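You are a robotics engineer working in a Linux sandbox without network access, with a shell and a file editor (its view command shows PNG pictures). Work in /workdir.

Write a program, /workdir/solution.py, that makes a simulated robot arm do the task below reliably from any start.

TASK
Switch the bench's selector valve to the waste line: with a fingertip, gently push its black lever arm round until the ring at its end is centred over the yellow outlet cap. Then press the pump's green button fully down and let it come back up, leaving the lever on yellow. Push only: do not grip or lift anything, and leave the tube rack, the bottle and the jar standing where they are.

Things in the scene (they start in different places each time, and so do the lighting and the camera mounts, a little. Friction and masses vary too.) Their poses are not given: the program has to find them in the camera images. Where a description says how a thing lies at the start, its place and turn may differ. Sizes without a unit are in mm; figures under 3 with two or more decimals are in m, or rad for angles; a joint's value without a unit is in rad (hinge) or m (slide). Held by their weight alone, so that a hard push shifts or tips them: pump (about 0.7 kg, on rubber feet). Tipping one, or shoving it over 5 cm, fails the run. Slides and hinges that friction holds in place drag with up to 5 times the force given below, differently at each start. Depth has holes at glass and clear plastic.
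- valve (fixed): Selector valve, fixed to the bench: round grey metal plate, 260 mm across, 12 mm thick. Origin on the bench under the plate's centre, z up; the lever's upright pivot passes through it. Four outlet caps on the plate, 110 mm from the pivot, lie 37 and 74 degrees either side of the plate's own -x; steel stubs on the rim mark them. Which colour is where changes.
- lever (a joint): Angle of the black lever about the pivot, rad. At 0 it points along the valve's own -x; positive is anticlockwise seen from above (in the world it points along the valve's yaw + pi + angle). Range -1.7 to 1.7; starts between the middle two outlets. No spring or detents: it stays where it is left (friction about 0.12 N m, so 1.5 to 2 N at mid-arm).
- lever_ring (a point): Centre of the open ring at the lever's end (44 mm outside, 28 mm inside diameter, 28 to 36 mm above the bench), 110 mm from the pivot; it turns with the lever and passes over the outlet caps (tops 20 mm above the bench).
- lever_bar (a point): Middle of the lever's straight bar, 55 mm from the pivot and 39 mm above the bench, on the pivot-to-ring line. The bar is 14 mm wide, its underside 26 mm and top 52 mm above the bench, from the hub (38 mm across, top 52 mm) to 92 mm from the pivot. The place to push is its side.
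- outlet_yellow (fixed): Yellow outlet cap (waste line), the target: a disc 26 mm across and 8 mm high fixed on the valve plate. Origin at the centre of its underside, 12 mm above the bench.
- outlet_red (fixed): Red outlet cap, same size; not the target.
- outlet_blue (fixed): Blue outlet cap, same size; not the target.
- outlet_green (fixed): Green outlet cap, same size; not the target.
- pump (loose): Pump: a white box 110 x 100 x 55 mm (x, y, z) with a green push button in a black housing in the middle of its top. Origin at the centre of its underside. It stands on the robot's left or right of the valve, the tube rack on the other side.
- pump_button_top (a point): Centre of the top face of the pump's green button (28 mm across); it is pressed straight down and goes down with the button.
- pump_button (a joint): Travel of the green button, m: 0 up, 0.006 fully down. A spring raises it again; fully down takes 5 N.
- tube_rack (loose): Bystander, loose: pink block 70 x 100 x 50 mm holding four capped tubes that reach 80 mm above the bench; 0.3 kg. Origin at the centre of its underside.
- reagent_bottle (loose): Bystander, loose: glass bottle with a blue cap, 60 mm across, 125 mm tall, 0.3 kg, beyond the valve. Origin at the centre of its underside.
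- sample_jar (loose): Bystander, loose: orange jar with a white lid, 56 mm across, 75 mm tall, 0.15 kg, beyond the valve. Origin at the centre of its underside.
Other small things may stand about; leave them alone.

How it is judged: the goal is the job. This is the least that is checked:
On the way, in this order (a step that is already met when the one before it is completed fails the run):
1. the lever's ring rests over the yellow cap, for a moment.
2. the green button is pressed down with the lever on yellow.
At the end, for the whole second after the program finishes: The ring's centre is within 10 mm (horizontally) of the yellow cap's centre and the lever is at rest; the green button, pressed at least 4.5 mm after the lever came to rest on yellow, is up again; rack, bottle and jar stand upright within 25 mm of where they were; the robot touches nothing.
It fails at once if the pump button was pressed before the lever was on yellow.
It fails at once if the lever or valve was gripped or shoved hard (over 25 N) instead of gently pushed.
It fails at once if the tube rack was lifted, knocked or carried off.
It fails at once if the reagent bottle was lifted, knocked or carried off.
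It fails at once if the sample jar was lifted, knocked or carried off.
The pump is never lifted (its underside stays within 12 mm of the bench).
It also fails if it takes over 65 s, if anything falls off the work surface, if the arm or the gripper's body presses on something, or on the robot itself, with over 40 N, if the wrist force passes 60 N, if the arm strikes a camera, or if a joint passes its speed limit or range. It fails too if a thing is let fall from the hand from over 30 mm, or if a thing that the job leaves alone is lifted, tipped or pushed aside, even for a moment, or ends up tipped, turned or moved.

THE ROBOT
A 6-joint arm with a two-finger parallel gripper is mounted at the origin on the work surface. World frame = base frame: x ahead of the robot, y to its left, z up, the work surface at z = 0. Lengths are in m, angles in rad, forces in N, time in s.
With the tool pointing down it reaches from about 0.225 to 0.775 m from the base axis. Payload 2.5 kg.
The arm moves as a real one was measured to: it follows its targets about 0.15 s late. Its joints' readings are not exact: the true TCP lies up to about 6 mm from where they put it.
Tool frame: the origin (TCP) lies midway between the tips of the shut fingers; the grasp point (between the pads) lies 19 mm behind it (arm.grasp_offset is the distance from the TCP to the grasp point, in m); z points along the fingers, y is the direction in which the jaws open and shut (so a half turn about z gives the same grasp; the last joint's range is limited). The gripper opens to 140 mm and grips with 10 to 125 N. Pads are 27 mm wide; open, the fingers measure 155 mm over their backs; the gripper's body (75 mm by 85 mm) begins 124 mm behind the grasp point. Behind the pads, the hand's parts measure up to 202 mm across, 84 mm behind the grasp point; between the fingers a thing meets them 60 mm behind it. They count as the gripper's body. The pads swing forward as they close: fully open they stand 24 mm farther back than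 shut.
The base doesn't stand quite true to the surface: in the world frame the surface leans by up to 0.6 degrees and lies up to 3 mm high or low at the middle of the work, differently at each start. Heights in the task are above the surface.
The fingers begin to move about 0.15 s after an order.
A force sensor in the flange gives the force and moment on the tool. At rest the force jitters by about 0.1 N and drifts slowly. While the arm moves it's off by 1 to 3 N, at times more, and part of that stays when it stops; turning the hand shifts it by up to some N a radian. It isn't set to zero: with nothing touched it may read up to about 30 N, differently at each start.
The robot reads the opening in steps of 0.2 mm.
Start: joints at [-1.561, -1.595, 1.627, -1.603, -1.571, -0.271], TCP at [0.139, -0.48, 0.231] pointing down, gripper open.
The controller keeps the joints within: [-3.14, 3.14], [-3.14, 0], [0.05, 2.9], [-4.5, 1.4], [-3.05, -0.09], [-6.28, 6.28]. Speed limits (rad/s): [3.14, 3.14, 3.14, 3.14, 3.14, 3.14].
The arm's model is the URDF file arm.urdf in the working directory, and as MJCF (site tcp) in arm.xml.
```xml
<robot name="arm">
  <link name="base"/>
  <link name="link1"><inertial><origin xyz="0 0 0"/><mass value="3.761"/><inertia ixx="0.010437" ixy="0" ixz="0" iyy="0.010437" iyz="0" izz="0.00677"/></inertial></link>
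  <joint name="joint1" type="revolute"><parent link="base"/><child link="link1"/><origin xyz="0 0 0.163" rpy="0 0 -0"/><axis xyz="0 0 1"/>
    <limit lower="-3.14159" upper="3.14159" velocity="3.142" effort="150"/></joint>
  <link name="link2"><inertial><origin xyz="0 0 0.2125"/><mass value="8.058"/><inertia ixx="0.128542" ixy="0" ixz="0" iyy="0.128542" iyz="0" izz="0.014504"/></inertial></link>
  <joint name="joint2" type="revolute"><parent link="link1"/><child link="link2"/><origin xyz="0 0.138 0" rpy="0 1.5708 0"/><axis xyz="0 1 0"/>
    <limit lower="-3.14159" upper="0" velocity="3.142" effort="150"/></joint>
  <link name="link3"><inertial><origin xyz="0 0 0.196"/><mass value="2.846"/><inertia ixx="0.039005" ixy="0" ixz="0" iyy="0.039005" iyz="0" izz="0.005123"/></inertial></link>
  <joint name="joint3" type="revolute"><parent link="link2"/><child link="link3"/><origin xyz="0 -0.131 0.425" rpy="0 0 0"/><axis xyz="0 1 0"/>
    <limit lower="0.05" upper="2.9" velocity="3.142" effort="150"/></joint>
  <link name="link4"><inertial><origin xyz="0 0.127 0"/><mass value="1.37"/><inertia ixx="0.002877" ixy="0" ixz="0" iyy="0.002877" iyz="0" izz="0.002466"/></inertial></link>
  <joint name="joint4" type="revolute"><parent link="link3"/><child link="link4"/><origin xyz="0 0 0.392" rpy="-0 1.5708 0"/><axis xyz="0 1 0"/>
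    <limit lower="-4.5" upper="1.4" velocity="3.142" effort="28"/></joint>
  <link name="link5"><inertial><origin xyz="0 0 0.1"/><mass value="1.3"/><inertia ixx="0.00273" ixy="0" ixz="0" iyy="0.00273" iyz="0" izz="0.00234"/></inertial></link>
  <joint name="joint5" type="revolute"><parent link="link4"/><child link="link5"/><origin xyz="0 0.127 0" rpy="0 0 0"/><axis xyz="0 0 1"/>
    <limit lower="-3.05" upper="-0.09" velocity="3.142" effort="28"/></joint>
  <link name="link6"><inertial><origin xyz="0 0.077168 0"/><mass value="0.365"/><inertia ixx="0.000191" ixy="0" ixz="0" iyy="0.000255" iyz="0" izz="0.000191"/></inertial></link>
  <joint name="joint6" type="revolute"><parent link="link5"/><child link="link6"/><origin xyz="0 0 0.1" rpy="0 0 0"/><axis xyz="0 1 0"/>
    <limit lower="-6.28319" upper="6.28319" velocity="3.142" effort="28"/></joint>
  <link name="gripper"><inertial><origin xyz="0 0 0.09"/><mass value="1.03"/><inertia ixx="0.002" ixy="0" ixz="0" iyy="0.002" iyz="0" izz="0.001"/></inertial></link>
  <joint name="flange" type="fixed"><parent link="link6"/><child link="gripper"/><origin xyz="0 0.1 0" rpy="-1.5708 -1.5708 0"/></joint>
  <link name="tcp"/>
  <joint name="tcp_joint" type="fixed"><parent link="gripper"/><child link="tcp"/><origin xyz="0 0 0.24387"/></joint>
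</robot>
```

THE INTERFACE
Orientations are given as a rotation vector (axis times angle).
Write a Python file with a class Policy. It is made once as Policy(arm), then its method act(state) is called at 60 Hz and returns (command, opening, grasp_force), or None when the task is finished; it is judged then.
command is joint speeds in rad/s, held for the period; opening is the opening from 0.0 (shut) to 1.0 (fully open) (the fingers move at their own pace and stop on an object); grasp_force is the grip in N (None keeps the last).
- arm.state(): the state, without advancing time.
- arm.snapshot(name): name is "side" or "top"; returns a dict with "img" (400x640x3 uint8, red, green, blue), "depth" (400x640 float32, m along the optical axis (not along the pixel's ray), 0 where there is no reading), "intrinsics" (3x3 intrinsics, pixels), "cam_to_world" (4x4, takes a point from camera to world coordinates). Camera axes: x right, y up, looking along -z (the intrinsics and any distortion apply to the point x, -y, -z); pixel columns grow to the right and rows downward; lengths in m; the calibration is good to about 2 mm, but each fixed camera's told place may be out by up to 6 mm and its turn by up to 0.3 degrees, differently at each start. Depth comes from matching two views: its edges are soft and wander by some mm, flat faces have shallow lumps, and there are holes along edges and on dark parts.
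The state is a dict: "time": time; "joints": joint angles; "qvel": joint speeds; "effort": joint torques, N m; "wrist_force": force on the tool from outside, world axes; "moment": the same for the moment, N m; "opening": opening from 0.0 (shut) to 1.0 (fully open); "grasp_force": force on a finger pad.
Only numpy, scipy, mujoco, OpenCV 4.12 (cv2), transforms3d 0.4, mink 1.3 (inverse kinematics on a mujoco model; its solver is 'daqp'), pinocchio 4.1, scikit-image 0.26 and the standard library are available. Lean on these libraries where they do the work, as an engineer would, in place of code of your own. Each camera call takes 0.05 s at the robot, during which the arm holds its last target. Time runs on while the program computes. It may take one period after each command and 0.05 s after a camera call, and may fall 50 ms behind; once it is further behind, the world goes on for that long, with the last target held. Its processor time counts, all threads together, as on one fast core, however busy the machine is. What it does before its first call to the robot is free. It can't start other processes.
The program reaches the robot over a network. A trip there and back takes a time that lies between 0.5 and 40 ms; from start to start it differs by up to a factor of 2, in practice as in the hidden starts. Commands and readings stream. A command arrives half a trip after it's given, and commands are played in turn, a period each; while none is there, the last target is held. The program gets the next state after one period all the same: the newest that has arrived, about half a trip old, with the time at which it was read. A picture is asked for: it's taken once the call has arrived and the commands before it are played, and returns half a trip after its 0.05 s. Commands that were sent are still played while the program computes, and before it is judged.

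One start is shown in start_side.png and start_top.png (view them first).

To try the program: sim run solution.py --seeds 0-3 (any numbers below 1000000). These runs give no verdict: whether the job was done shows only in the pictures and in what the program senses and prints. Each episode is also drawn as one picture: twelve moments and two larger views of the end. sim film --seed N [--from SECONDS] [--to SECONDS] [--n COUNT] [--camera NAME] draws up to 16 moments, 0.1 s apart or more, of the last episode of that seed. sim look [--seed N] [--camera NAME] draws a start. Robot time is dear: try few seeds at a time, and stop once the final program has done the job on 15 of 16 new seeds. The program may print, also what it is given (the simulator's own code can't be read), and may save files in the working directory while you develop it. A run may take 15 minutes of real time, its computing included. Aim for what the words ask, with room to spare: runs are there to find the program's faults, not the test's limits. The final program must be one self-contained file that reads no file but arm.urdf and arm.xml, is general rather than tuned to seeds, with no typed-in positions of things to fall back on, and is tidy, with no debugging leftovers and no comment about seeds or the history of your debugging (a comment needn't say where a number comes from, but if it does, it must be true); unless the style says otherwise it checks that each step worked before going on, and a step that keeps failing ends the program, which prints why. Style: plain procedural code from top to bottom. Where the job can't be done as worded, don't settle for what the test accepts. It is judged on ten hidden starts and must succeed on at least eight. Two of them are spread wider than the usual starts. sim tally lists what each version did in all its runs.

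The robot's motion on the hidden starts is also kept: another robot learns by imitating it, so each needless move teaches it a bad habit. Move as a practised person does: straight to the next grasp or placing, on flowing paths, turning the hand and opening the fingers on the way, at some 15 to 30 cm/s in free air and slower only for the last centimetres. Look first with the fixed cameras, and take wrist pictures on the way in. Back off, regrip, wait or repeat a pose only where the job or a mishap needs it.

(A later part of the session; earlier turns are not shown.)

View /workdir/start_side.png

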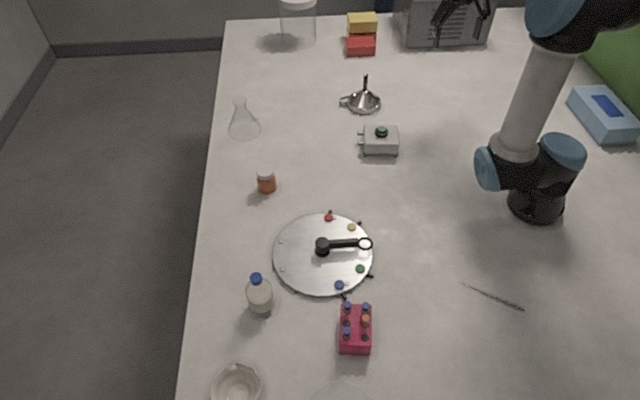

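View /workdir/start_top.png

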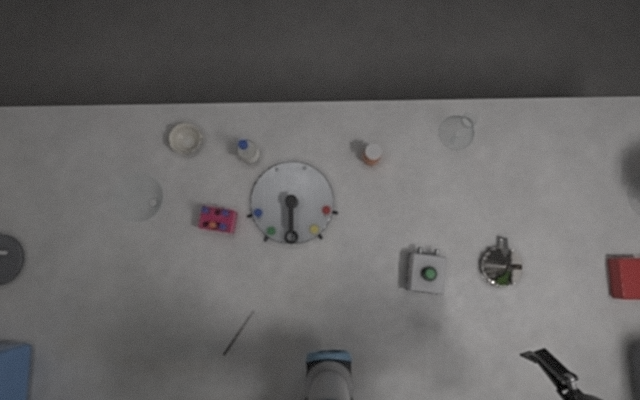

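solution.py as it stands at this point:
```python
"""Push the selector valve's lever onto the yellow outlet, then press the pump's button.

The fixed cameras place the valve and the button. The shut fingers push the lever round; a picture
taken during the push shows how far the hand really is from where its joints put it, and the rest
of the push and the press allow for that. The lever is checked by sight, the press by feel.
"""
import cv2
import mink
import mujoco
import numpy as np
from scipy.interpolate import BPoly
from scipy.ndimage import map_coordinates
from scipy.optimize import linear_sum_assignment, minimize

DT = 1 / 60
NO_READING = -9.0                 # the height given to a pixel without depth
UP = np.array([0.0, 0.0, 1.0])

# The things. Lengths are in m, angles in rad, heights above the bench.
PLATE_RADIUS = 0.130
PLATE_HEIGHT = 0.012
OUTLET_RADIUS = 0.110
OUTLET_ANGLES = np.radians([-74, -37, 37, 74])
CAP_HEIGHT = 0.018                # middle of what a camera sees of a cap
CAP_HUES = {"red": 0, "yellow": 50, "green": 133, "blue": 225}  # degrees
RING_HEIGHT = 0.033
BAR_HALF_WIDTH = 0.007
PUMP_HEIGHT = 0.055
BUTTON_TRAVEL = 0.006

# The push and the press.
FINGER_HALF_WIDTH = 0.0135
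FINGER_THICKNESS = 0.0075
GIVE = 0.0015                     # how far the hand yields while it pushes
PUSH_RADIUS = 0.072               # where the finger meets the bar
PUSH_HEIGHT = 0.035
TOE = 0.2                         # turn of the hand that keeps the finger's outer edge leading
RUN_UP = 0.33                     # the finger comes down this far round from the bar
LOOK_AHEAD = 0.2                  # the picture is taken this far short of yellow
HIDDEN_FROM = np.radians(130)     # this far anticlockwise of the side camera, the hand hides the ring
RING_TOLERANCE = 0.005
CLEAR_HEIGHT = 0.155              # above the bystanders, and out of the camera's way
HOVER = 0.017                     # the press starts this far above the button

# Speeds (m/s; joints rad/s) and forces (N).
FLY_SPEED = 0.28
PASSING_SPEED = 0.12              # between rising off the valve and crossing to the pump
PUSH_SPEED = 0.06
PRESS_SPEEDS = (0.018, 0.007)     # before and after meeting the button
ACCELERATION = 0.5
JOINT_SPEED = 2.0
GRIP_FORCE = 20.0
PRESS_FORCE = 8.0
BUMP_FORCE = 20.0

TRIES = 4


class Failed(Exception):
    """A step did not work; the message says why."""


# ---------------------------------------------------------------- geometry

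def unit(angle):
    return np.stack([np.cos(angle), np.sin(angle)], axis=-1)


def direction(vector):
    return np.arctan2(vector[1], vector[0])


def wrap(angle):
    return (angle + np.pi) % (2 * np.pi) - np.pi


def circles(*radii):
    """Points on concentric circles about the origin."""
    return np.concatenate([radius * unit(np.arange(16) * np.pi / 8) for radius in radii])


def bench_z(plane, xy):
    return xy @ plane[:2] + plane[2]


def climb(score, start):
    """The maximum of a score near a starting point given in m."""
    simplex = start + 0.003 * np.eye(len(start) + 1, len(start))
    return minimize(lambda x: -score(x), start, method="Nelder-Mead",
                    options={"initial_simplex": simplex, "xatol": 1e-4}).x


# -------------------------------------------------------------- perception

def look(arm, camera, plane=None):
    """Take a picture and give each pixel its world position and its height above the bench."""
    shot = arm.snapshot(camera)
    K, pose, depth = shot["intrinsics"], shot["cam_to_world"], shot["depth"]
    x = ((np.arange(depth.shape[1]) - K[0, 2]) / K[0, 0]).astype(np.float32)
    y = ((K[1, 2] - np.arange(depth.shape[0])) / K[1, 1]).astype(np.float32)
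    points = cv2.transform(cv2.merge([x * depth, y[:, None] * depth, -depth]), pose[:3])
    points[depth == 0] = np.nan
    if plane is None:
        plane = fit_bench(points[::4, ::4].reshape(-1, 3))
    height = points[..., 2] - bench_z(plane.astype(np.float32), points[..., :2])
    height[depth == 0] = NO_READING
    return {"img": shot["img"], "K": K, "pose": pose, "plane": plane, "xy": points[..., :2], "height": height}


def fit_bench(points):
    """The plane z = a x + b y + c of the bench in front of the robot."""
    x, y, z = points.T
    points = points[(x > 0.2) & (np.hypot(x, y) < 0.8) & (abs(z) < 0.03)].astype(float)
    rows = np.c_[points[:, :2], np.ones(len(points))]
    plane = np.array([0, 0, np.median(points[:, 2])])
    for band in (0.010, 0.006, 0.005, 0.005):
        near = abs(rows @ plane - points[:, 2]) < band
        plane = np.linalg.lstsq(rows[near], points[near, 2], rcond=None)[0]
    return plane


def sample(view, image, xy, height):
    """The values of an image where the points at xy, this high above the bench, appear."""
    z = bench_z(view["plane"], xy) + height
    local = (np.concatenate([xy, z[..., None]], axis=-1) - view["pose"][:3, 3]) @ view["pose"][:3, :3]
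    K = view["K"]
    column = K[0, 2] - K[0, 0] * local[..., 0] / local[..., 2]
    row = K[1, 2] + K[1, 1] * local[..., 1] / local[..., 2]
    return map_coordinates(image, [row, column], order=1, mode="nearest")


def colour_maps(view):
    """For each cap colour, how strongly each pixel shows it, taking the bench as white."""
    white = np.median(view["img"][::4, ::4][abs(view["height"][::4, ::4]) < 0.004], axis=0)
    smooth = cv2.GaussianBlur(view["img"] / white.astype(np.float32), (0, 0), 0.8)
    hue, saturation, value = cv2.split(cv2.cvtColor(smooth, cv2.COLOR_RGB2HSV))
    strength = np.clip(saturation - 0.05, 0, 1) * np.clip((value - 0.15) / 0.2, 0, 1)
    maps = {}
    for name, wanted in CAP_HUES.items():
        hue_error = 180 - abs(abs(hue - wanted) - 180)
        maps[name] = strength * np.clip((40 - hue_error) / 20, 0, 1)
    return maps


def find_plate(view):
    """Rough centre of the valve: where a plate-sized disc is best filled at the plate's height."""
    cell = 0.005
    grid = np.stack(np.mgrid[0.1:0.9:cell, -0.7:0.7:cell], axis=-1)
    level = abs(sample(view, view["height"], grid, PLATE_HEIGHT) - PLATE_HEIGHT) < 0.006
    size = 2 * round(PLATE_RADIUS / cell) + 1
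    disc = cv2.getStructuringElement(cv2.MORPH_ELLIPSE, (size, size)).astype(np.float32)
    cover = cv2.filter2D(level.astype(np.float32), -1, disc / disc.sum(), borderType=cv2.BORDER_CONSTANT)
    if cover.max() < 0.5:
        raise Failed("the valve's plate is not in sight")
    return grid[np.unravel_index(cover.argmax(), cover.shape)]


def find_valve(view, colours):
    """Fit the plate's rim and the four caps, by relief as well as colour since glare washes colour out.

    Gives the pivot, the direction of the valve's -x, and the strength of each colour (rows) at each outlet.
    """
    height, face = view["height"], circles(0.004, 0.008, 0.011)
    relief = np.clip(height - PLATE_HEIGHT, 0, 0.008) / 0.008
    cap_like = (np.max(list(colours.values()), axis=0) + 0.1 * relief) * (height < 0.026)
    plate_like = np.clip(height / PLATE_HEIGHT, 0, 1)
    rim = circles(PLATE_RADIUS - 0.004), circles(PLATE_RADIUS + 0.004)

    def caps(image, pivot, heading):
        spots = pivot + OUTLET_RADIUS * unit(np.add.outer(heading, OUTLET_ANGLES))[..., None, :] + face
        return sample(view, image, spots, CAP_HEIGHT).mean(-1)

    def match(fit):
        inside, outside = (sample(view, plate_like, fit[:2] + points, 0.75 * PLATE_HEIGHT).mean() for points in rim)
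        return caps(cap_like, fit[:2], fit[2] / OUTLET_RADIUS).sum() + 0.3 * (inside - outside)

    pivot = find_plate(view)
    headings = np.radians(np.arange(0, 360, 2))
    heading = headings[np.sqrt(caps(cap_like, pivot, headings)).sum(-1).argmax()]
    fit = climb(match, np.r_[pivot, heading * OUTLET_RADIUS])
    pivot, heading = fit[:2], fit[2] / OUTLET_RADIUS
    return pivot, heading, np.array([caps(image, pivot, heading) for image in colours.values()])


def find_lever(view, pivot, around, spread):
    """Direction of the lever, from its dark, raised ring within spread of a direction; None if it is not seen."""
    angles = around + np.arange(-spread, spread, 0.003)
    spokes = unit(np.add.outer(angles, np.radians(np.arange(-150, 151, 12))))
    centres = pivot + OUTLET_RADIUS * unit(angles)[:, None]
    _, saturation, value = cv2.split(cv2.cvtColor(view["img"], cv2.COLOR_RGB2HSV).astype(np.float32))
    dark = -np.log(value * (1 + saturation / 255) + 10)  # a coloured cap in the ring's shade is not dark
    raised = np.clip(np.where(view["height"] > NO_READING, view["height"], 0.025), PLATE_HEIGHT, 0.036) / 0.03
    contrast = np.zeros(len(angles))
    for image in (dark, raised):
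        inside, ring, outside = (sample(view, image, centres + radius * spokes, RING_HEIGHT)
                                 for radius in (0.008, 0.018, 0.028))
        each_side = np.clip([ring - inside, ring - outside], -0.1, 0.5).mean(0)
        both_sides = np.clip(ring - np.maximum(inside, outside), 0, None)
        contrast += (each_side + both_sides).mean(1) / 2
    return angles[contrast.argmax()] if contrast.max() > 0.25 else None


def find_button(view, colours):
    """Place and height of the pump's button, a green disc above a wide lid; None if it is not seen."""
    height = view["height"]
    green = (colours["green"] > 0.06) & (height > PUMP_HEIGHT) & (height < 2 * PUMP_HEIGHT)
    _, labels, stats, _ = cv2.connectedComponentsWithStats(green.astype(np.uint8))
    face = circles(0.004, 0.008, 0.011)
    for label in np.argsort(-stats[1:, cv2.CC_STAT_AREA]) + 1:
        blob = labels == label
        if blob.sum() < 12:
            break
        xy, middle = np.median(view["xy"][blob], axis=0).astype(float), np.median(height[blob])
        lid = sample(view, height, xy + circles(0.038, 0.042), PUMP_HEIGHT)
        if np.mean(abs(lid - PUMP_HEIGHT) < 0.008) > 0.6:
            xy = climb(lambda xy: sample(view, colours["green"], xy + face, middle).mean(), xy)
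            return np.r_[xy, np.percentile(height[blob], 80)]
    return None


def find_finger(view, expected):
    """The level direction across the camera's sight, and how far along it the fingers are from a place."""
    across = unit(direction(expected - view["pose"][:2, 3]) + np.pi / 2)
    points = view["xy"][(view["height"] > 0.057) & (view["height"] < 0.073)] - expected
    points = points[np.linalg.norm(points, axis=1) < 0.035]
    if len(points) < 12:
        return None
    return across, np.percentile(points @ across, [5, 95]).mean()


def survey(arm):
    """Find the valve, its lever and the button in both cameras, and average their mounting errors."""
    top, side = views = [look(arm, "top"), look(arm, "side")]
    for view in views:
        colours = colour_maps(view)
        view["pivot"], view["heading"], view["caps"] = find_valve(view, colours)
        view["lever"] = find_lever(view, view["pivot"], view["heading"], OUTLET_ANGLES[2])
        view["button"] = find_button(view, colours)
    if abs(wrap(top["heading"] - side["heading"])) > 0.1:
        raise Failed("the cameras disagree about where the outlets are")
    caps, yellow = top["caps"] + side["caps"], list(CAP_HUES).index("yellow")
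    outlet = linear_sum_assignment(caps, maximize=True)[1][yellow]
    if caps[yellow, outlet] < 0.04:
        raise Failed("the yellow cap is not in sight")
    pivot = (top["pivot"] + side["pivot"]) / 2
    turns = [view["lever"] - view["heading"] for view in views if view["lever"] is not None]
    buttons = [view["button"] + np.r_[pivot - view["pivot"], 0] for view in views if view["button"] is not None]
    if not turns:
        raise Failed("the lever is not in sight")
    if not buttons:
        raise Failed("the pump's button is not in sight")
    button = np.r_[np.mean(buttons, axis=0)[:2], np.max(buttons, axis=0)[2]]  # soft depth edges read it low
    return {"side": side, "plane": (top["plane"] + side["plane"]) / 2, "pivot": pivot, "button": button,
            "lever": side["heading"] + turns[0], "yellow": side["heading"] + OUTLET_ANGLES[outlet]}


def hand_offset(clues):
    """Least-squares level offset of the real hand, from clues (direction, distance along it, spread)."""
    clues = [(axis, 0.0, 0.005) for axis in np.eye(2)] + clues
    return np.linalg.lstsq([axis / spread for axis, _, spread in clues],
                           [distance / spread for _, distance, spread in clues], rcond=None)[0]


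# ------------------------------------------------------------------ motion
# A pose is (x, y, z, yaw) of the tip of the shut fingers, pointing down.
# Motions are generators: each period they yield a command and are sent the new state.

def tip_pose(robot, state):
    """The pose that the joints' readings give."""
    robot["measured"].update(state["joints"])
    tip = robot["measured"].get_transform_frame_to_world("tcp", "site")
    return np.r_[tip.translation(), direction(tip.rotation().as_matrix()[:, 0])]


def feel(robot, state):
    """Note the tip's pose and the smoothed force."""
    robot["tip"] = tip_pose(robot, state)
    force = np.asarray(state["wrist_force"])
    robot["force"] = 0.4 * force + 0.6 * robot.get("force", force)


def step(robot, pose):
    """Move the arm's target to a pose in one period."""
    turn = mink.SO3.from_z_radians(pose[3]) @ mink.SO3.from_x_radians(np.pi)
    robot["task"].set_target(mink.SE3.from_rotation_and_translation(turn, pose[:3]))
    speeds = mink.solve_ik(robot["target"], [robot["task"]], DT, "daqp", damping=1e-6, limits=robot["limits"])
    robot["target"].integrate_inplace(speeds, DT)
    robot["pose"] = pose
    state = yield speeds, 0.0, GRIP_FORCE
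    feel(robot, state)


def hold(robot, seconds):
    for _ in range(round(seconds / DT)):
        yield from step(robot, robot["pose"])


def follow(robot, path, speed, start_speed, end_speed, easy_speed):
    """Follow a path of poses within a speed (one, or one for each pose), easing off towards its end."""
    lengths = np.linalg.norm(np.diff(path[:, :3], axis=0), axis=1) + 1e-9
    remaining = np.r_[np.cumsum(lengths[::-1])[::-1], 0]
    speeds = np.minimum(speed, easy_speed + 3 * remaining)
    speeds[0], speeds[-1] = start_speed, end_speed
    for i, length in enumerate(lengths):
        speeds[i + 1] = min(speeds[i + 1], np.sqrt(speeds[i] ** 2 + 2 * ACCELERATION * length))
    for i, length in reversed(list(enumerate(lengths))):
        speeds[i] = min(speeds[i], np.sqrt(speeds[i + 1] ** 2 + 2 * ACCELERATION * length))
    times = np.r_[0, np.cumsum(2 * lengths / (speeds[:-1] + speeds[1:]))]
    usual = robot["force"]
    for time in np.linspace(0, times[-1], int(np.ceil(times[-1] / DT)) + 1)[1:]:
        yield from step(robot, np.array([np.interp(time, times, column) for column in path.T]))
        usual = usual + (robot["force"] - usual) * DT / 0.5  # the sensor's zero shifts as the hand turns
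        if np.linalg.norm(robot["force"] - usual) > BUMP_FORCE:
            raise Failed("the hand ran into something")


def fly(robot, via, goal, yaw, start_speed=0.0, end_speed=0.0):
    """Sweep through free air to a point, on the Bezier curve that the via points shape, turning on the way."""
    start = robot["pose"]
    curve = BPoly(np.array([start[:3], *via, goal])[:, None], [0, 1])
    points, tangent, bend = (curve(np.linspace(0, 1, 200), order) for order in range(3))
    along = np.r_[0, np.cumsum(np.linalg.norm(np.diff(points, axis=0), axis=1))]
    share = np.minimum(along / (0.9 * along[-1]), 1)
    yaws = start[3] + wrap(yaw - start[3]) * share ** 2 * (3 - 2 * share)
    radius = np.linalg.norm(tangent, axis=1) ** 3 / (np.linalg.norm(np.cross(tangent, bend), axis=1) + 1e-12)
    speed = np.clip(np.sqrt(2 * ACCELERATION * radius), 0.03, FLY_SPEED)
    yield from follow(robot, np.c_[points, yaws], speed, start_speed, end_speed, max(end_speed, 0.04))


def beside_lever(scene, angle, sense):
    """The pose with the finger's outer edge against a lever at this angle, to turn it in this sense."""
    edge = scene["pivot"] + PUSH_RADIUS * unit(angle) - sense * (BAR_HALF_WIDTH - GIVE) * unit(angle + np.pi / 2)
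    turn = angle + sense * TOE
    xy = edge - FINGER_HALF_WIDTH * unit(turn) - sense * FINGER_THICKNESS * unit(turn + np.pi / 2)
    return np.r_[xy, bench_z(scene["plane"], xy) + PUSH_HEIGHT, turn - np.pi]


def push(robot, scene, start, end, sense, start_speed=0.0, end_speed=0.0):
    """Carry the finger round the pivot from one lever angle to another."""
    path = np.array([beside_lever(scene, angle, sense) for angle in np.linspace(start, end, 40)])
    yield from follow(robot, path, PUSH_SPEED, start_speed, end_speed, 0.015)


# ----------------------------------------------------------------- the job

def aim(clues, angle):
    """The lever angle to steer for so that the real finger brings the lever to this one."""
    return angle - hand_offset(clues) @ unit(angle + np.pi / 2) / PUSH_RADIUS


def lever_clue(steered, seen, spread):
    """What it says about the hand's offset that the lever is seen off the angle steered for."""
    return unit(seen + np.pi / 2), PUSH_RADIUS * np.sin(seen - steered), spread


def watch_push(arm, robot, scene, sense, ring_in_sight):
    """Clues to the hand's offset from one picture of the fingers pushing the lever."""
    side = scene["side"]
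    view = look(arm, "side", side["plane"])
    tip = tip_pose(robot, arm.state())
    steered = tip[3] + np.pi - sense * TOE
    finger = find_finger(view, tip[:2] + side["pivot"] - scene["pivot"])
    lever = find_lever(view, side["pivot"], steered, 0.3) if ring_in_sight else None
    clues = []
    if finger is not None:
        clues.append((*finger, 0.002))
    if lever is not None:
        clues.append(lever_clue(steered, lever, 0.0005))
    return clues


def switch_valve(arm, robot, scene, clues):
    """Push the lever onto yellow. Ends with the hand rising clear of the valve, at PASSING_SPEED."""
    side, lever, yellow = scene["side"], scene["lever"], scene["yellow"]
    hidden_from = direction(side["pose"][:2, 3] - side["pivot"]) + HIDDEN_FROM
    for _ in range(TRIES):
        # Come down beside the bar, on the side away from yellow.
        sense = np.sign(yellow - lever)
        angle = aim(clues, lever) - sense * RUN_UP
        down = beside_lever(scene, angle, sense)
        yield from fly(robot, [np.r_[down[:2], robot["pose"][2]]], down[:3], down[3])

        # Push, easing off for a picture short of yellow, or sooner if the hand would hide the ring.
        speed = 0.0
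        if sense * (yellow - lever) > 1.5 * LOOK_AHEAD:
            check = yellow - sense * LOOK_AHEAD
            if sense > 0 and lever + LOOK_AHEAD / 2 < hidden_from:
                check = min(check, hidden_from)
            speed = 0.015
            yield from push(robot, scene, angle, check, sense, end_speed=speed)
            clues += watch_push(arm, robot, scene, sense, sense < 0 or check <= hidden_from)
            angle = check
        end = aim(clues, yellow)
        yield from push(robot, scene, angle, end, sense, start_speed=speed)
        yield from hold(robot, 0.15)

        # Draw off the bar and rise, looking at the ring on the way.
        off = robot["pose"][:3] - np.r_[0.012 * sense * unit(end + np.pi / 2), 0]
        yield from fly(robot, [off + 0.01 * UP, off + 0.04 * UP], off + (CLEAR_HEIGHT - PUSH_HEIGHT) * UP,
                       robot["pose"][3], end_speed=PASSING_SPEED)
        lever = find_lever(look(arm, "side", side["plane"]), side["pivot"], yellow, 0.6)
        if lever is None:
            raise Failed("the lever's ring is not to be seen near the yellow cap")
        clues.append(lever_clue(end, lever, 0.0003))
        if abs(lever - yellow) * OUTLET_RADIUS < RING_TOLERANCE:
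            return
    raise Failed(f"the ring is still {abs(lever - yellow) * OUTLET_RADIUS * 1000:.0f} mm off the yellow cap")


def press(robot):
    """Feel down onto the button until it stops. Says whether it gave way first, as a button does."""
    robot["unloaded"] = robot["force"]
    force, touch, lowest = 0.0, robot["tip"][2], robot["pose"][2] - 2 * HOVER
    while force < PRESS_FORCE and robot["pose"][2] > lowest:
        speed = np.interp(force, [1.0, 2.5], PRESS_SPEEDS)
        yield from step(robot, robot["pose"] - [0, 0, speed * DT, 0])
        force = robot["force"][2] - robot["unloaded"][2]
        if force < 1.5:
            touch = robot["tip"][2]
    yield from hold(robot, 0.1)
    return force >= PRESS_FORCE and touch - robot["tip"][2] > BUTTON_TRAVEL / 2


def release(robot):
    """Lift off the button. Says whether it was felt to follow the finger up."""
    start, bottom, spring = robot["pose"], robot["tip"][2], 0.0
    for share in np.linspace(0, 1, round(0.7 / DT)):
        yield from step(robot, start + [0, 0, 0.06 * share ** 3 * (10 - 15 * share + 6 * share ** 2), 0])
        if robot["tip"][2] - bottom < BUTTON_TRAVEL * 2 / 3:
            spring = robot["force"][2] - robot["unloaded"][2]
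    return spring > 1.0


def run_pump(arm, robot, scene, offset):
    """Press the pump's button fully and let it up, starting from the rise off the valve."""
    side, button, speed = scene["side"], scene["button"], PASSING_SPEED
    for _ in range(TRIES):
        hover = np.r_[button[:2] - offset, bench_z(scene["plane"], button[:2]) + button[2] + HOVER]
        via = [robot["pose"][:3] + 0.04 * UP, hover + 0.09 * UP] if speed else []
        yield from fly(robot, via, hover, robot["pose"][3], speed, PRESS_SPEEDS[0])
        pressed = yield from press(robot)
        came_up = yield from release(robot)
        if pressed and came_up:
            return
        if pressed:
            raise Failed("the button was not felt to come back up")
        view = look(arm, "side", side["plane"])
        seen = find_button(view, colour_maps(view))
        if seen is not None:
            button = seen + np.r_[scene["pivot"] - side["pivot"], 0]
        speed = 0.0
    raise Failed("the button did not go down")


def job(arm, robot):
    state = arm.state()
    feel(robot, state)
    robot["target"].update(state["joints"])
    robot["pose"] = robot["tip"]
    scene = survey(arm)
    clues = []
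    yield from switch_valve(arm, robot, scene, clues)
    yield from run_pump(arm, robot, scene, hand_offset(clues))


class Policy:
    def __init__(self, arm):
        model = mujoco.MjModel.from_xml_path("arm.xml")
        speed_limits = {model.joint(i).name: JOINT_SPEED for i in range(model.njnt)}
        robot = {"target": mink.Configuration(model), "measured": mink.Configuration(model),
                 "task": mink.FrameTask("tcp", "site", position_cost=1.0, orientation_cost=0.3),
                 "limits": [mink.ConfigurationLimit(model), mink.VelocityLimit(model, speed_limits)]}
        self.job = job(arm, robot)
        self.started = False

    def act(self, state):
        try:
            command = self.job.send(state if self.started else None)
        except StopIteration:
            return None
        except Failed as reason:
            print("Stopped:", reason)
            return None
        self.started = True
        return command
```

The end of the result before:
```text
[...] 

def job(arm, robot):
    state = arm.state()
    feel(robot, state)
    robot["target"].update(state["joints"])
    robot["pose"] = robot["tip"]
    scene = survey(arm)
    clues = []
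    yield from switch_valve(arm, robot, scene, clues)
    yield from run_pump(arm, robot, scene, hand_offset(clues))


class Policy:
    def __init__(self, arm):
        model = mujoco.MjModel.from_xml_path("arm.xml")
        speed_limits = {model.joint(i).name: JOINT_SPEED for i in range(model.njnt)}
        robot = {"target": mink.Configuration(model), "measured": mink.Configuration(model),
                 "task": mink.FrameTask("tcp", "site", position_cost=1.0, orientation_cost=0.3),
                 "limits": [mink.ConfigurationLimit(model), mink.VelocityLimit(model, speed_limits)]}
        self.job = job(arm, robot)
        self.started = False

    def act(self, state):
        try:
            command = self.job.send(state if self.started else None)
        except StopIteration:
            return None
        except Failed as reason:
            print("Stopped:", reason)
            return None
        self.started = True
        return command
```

```bash
cd /workdir; python - <<'E'
s=open('solution.py').read()
a='''    return force >= PRESS_FORCE and touch - robot["tip"][2] > BUTTON_TRAVEL / 2
'''
assert a in s
s=s.replace(a,'''    at_stop = robot["force"][2] - robot["unloaded"][2] >= PRESS_FORCE
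    return at_stop and touch - robot["tip"][2] > BUTTON_TRAVEL / 2
''').replace('''def job(arm, robot):
''','''def job(arm, robot):
    """The whole task: look, switch the valve, run the pump."""
''').replace('  # soft depth edges read it low','  # the far view reads it low')
s=s.replace("# the far view reads it low","# better to start the press high")
open('solution.py','w').write(s)
E
sim run solution.py --seeds 200-207
```

```text
seed 200: ran (10.82 s, 0.08 s of it while the program computed)
  peaks (forces smoothed over 0.04 s; joint_speed as a share of its limit): {'wrist_N': 17.28, 'joint_speed': 0.33}
seed 201: ran (11.27 s, 0.12 s of it while the program computed)
  peaks (forces smoothed over 0.04 s; joint_speed as a share of its limit): {'wrist_N': 18.48, 'joint_speed': 0.33}
seed 202: ran (11.96 s, 0.07 s of it while the program computed)
  peaks (forces smoothed over 0.04 s; joint_speed as a share of its limit): {'wrist_N': 19.4, 'joint_speed': 0.34}
seed 203: ran (12.23 s, 0.06 s of it while the program computed)
  peaks (forces smoothed over 0.04 s; joint_speed as a share of its limit): {'wrist_N': 16.69, 'joint_speed': 0.34}
seed 204: ran (11.11 s)
  peaks (forces smoothed over 0.04 s; joint_speed as a share of its limit): {'wrist_N': 19.07, 'joint_speed': 0.34}
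seed 205: ran (10.94 s)
  peaks (forces smoothed over 0.04 s; joint_speed as a share of its limit): {'wrist_N': 19.83, 'joint_speed': 0.33}
seed 206: ran (12.87 s, 0.07 s of it while the program computed)
  peaks (forces smoothed over 0.04 s; joint_speed as a share of its limit): {'wrist_N': 18.38, 'joint_speed': 0.34}
seed 207: ran (11.47 s)
  peaks (forces smoothed over 0.04 s; joint_speed as a share of its limit): {'wrist_N': 17.01, 'joint_speed': 0.34}
seed 200 drawn, picture: /workdir/pics/film_33_200.png
seed 201 drawn, picture: /workdir/pics/film_33_201.png
seed 202 drawn, picture: /workdir/pics/film_33_202.png
seed 203 drawn, picture: /workdir/pics/film_33_203.png
seed 204 drawn, picture: /workdir/pics/film_33_204.png
seed 205 drawn, picture: /workdir/pics/film_33_205.png
seed 206 drawn, picture: /workdir/pics/film_33_206.png
seed 207 drawn, picture: /workdir/pics/film_33_207.png
8 run
```

```bash
cd /workdir; cat > tile.py <<'E'
import sys,cv2,numpy as np
T=[]
for f in sys.argv[1:]:
    im=cv2.imread(f);t=cv2.resize(im[675+110:675+350,100:480],None,fx=2,fy=2,interpolation=cv2.INTER_CUBIC)
    t=np.clip(t*1.4,0,255).astype('u1');cv2.putText(t,f[-7:-4],(5,25),0,.8,(0,255,255),2);T.append(t)
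cv2.imwrite('z.png',np.vstack([np.hstack(T[i:i+2]) for i in range(0,len(T),2)]))
E
python tile.py pics/film_33_20?.png
```

View /workdir/z.png

View /workdir/pics/film_33_206.png

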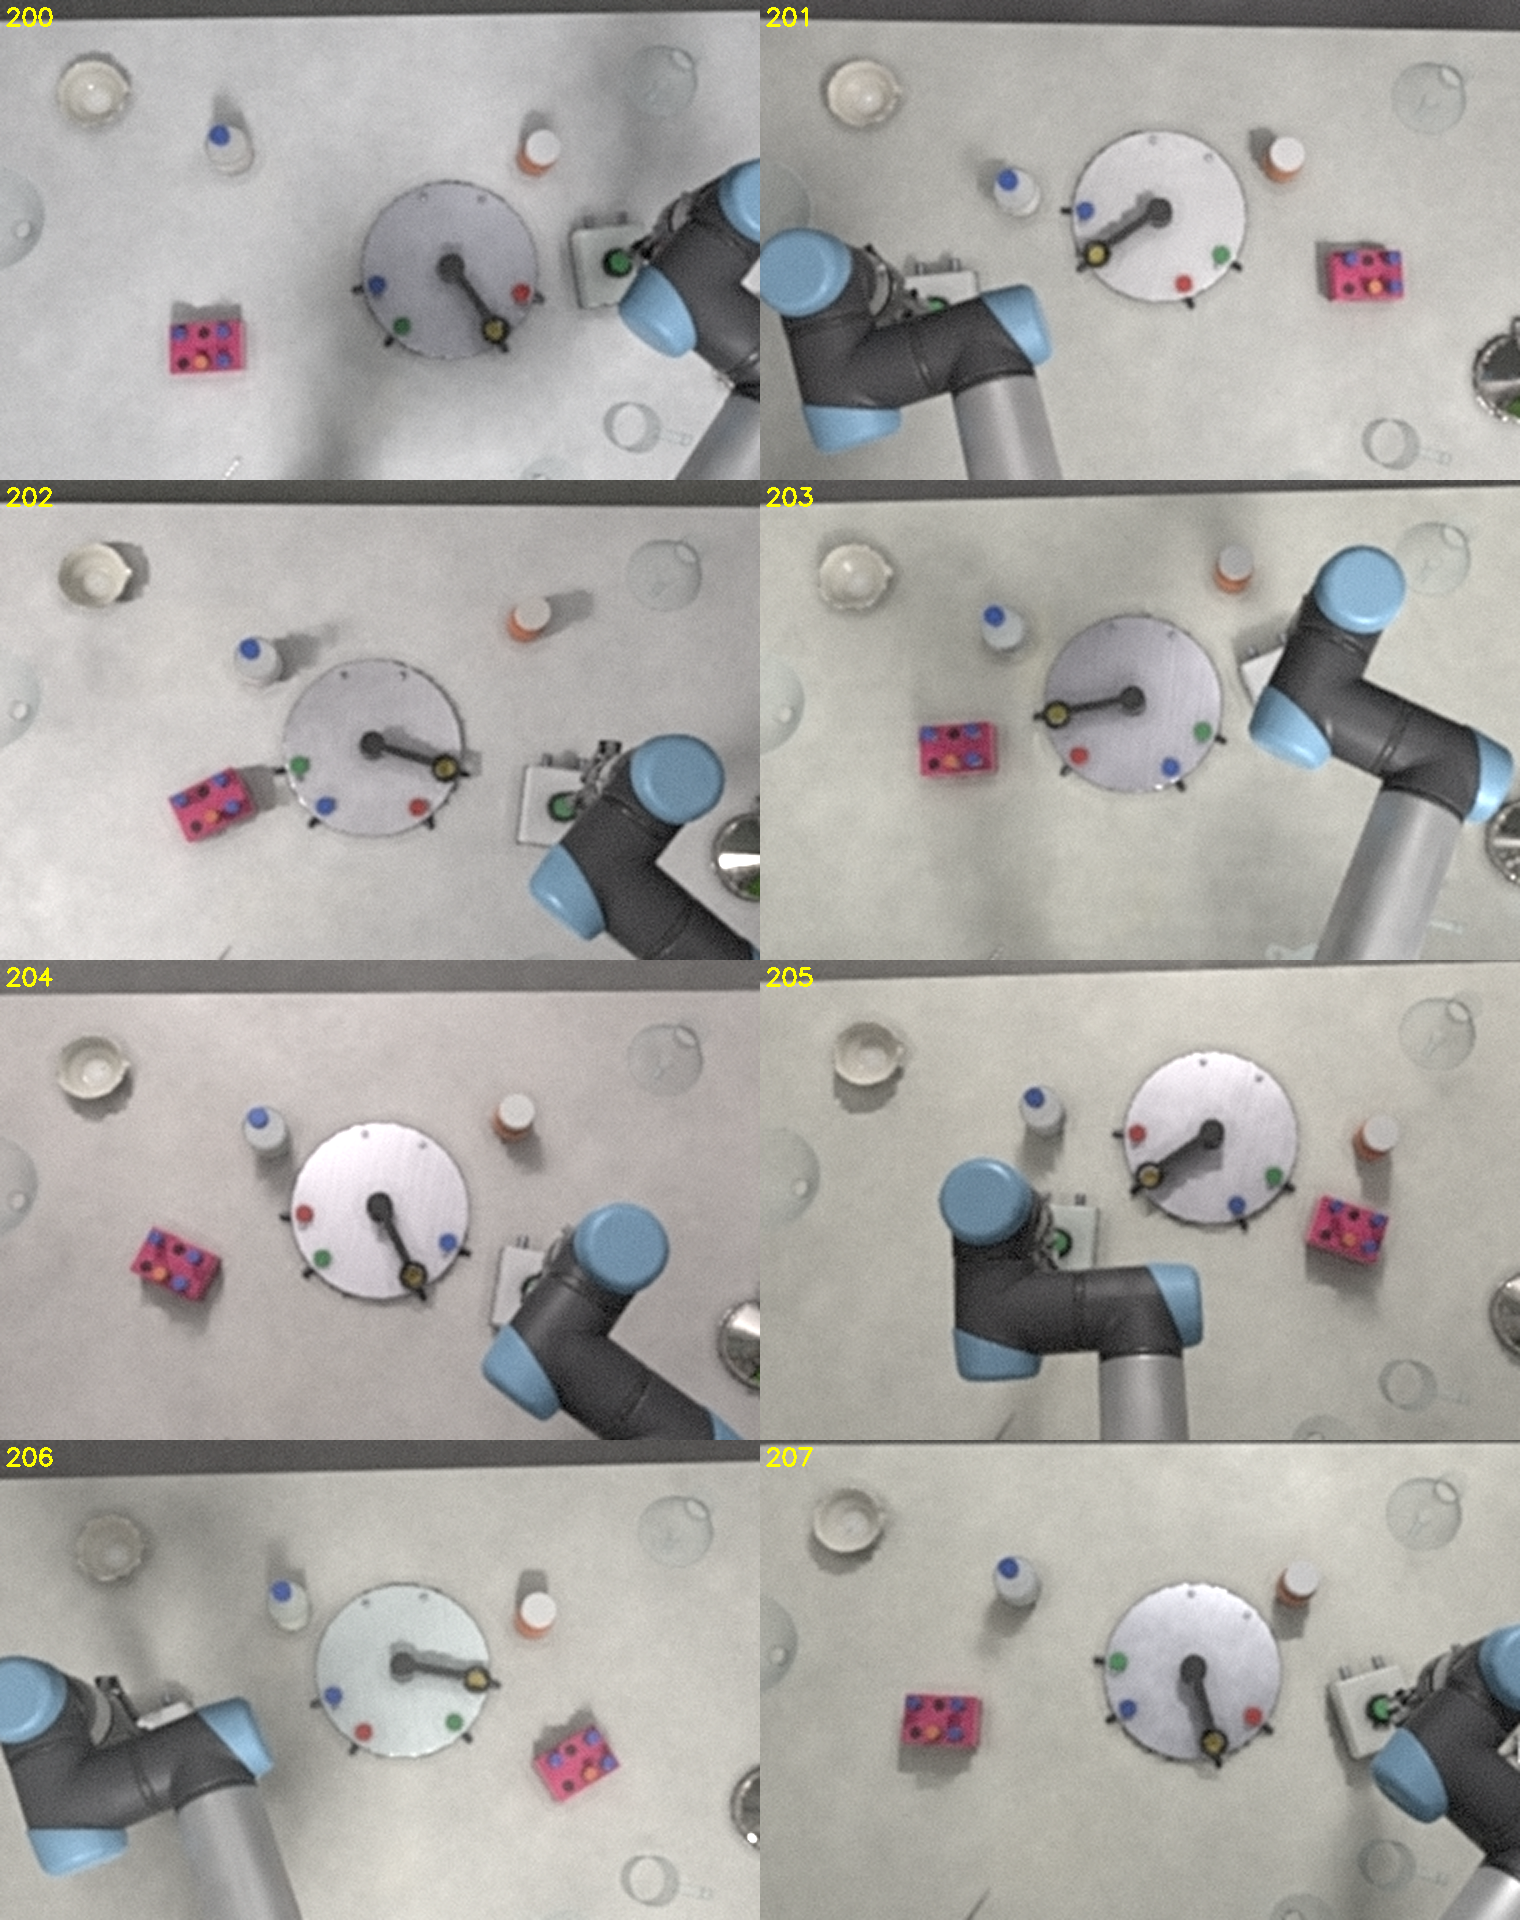

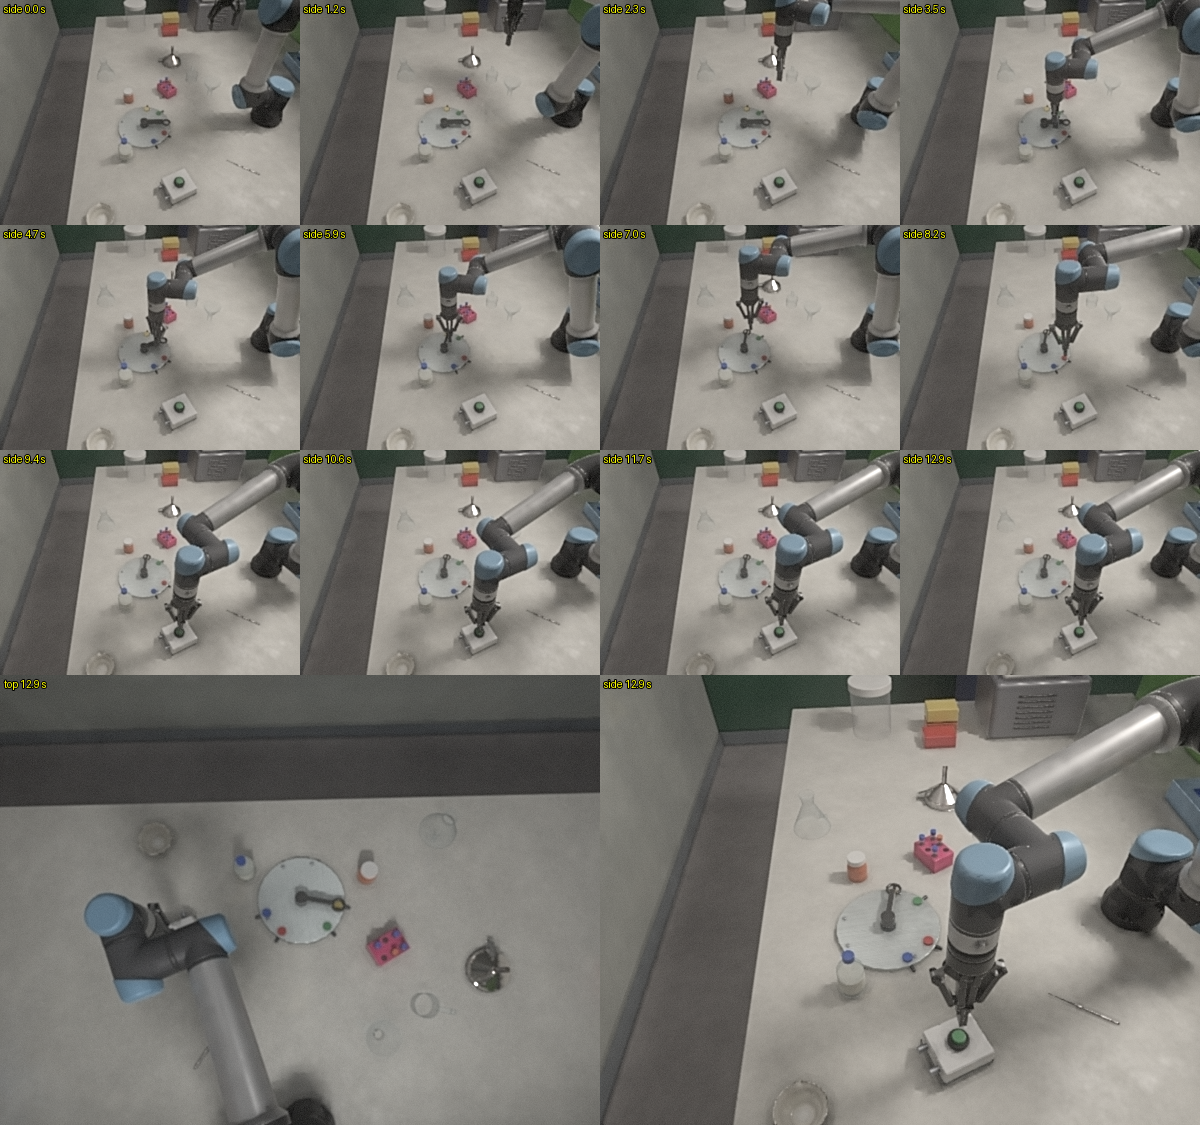

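```bash
cd /workdir; sim run solution.py --seeds 208-215 | tee o.txt | grep -v drawn; python tile.py $(grep -o '/workdir/pics/.*png' o.txt); sim tally | tail -8
```

View /workdir/z.png

```text
seed 208: ran (12.46 s, 0.05 s of it while the program computed)
  peaks (forces smoothed over 0.04 s; joint_speed as a share of its limit): {'wrist_N': 14.64, 'joint_speed': 0.34}
seed 209: ran (12.12 s, 0.05 s of it while the program computed)
  peaks (forces smoothed over 0.04 s; joint_speed as a share of its limit): {'wrist_N': 16.79, 'joint_speed': 0.34}
seed 210: ran (11.92 s, 0.05 s of it while the program computed)
  peaks (forces smoothed over 0.04 s; joint_speed as a share of its limit): {'wrist_N': 20.5, 'joint_speed': 0.33}
seed 211: ran (11.62 s, 0.07 s of it while the program computed)
  peaks (forces smoothed over 0.04 s; joint_speed as a share of its limit): {'wrist_N': 21.5, 'joint_speed': 0.33}
seed 212: ran (12.17 s, 0.14 s of it while the program computed)
  peaks (forces smoothed over 0.04 s; joint_speed as a share of its limit): {'wrist_N': 18.27, 'joint_speed': 0.33}
seed 213: ran (12.16 s, 0.08 s of it while the program computed)
  peaks (forces smoothed over 0.04 s; joint_speed as a share of its limit): {'wrist_N': 15.72, 'joint_speed': 0.34}
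seed 214: ran (12.64 s, 0.07 s of it while the program computed)
  peaks (forces smoothed over 0.04 s; joint_speed as a share of its limit): {'wrist_N': 18.8, 'joint_speed': 0.32}
seed 215: ran (11.64 s, 0.07 s of it while the program computed)
  peaks (forces smoothed over 0.04 s; joint_speed as a share of its limit): {'wrist_N': 20.18, 'joint_speed': 0.34}
8 run
version 1, grab.py: 8 runs, on seeds 0-7; peak wrist force 0 N, highest fall 0 mm, largest shift of a thing to be left alone 0 mm
version 2, dev.py: 2 runs, on seeds 0-1; peak wrist force 18 N, highest fall 0 mm, largest shift of a thing to be left alone 0 mm
version 3, dev.py: 1 runs, on seeds 3; peak wrist force 9 N, highest fall 0 mm, largest shift of a thing to be left alone 0 mm
version 4, dev.py: 4 runs, on seeds 3-6; peak wrist force 18 N, highest fall 0 mm, largest shift of a thing to be left alone 0 mm
version 5, dev.py: 2 runs, on seeds 8-9; peak wrist force 28 N, highest fall 0 mm, largest shift of a thing to be left alone 0 mm
version 6, dev.py: 8 runs, on seeds 100-107; peak wrist force 21 N, highest fall 0 mm, largest shift of a thing to be left alone 0 mm
version 7, solution.py as it stands: 16 runs, on seeds 200-215; peak wrist force 22 N, highest fall 0 mm, largest shift of a thing to be left alone 0 mm
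```

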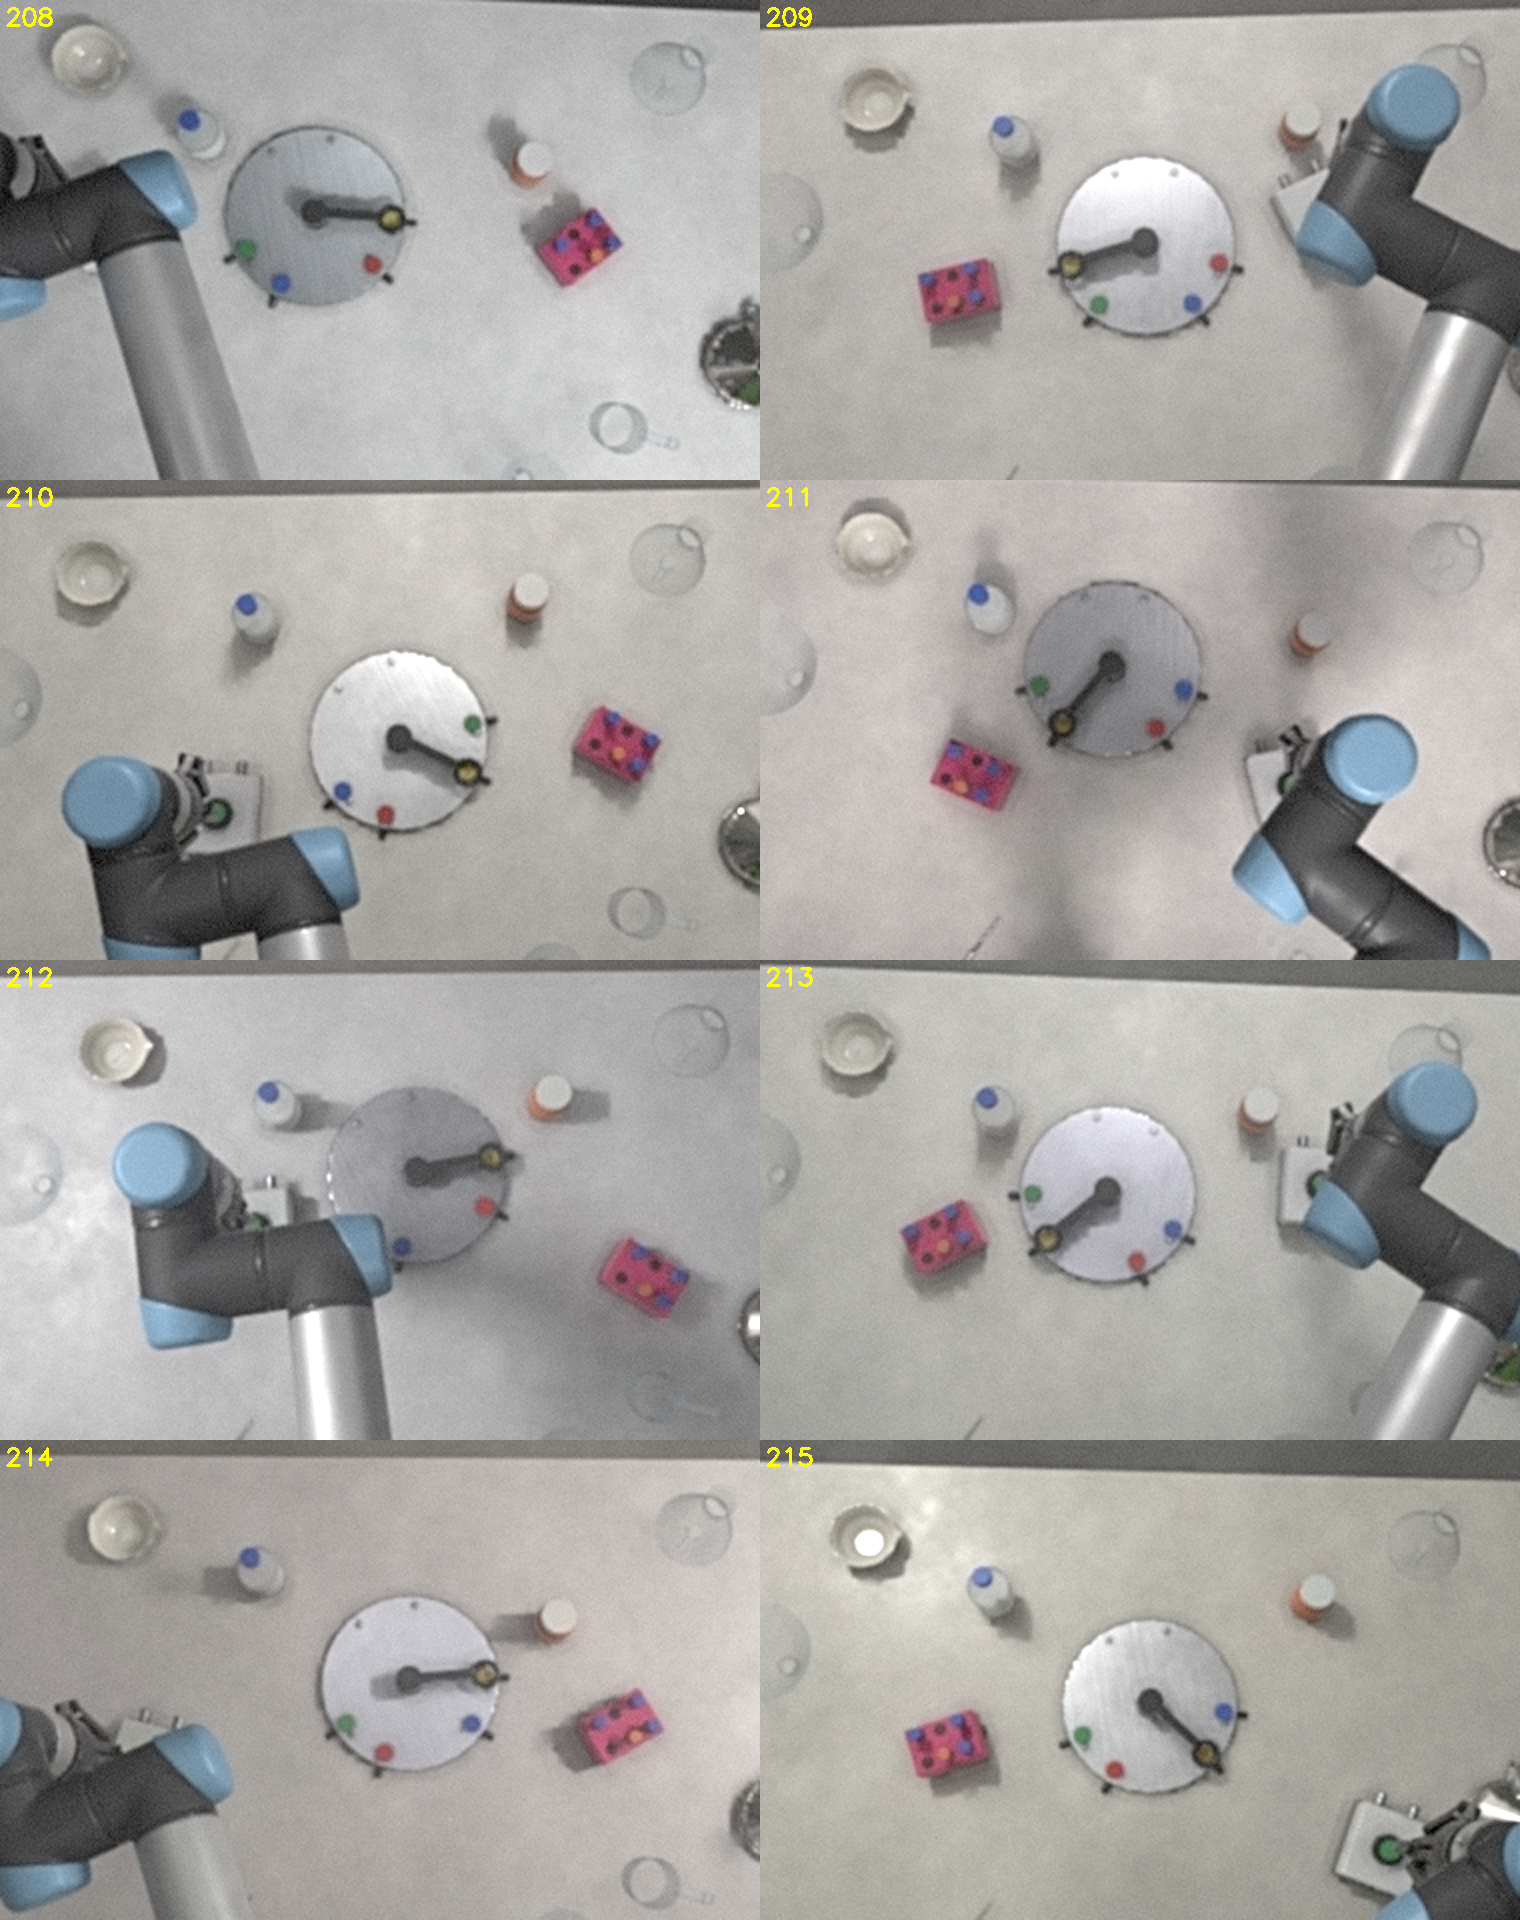

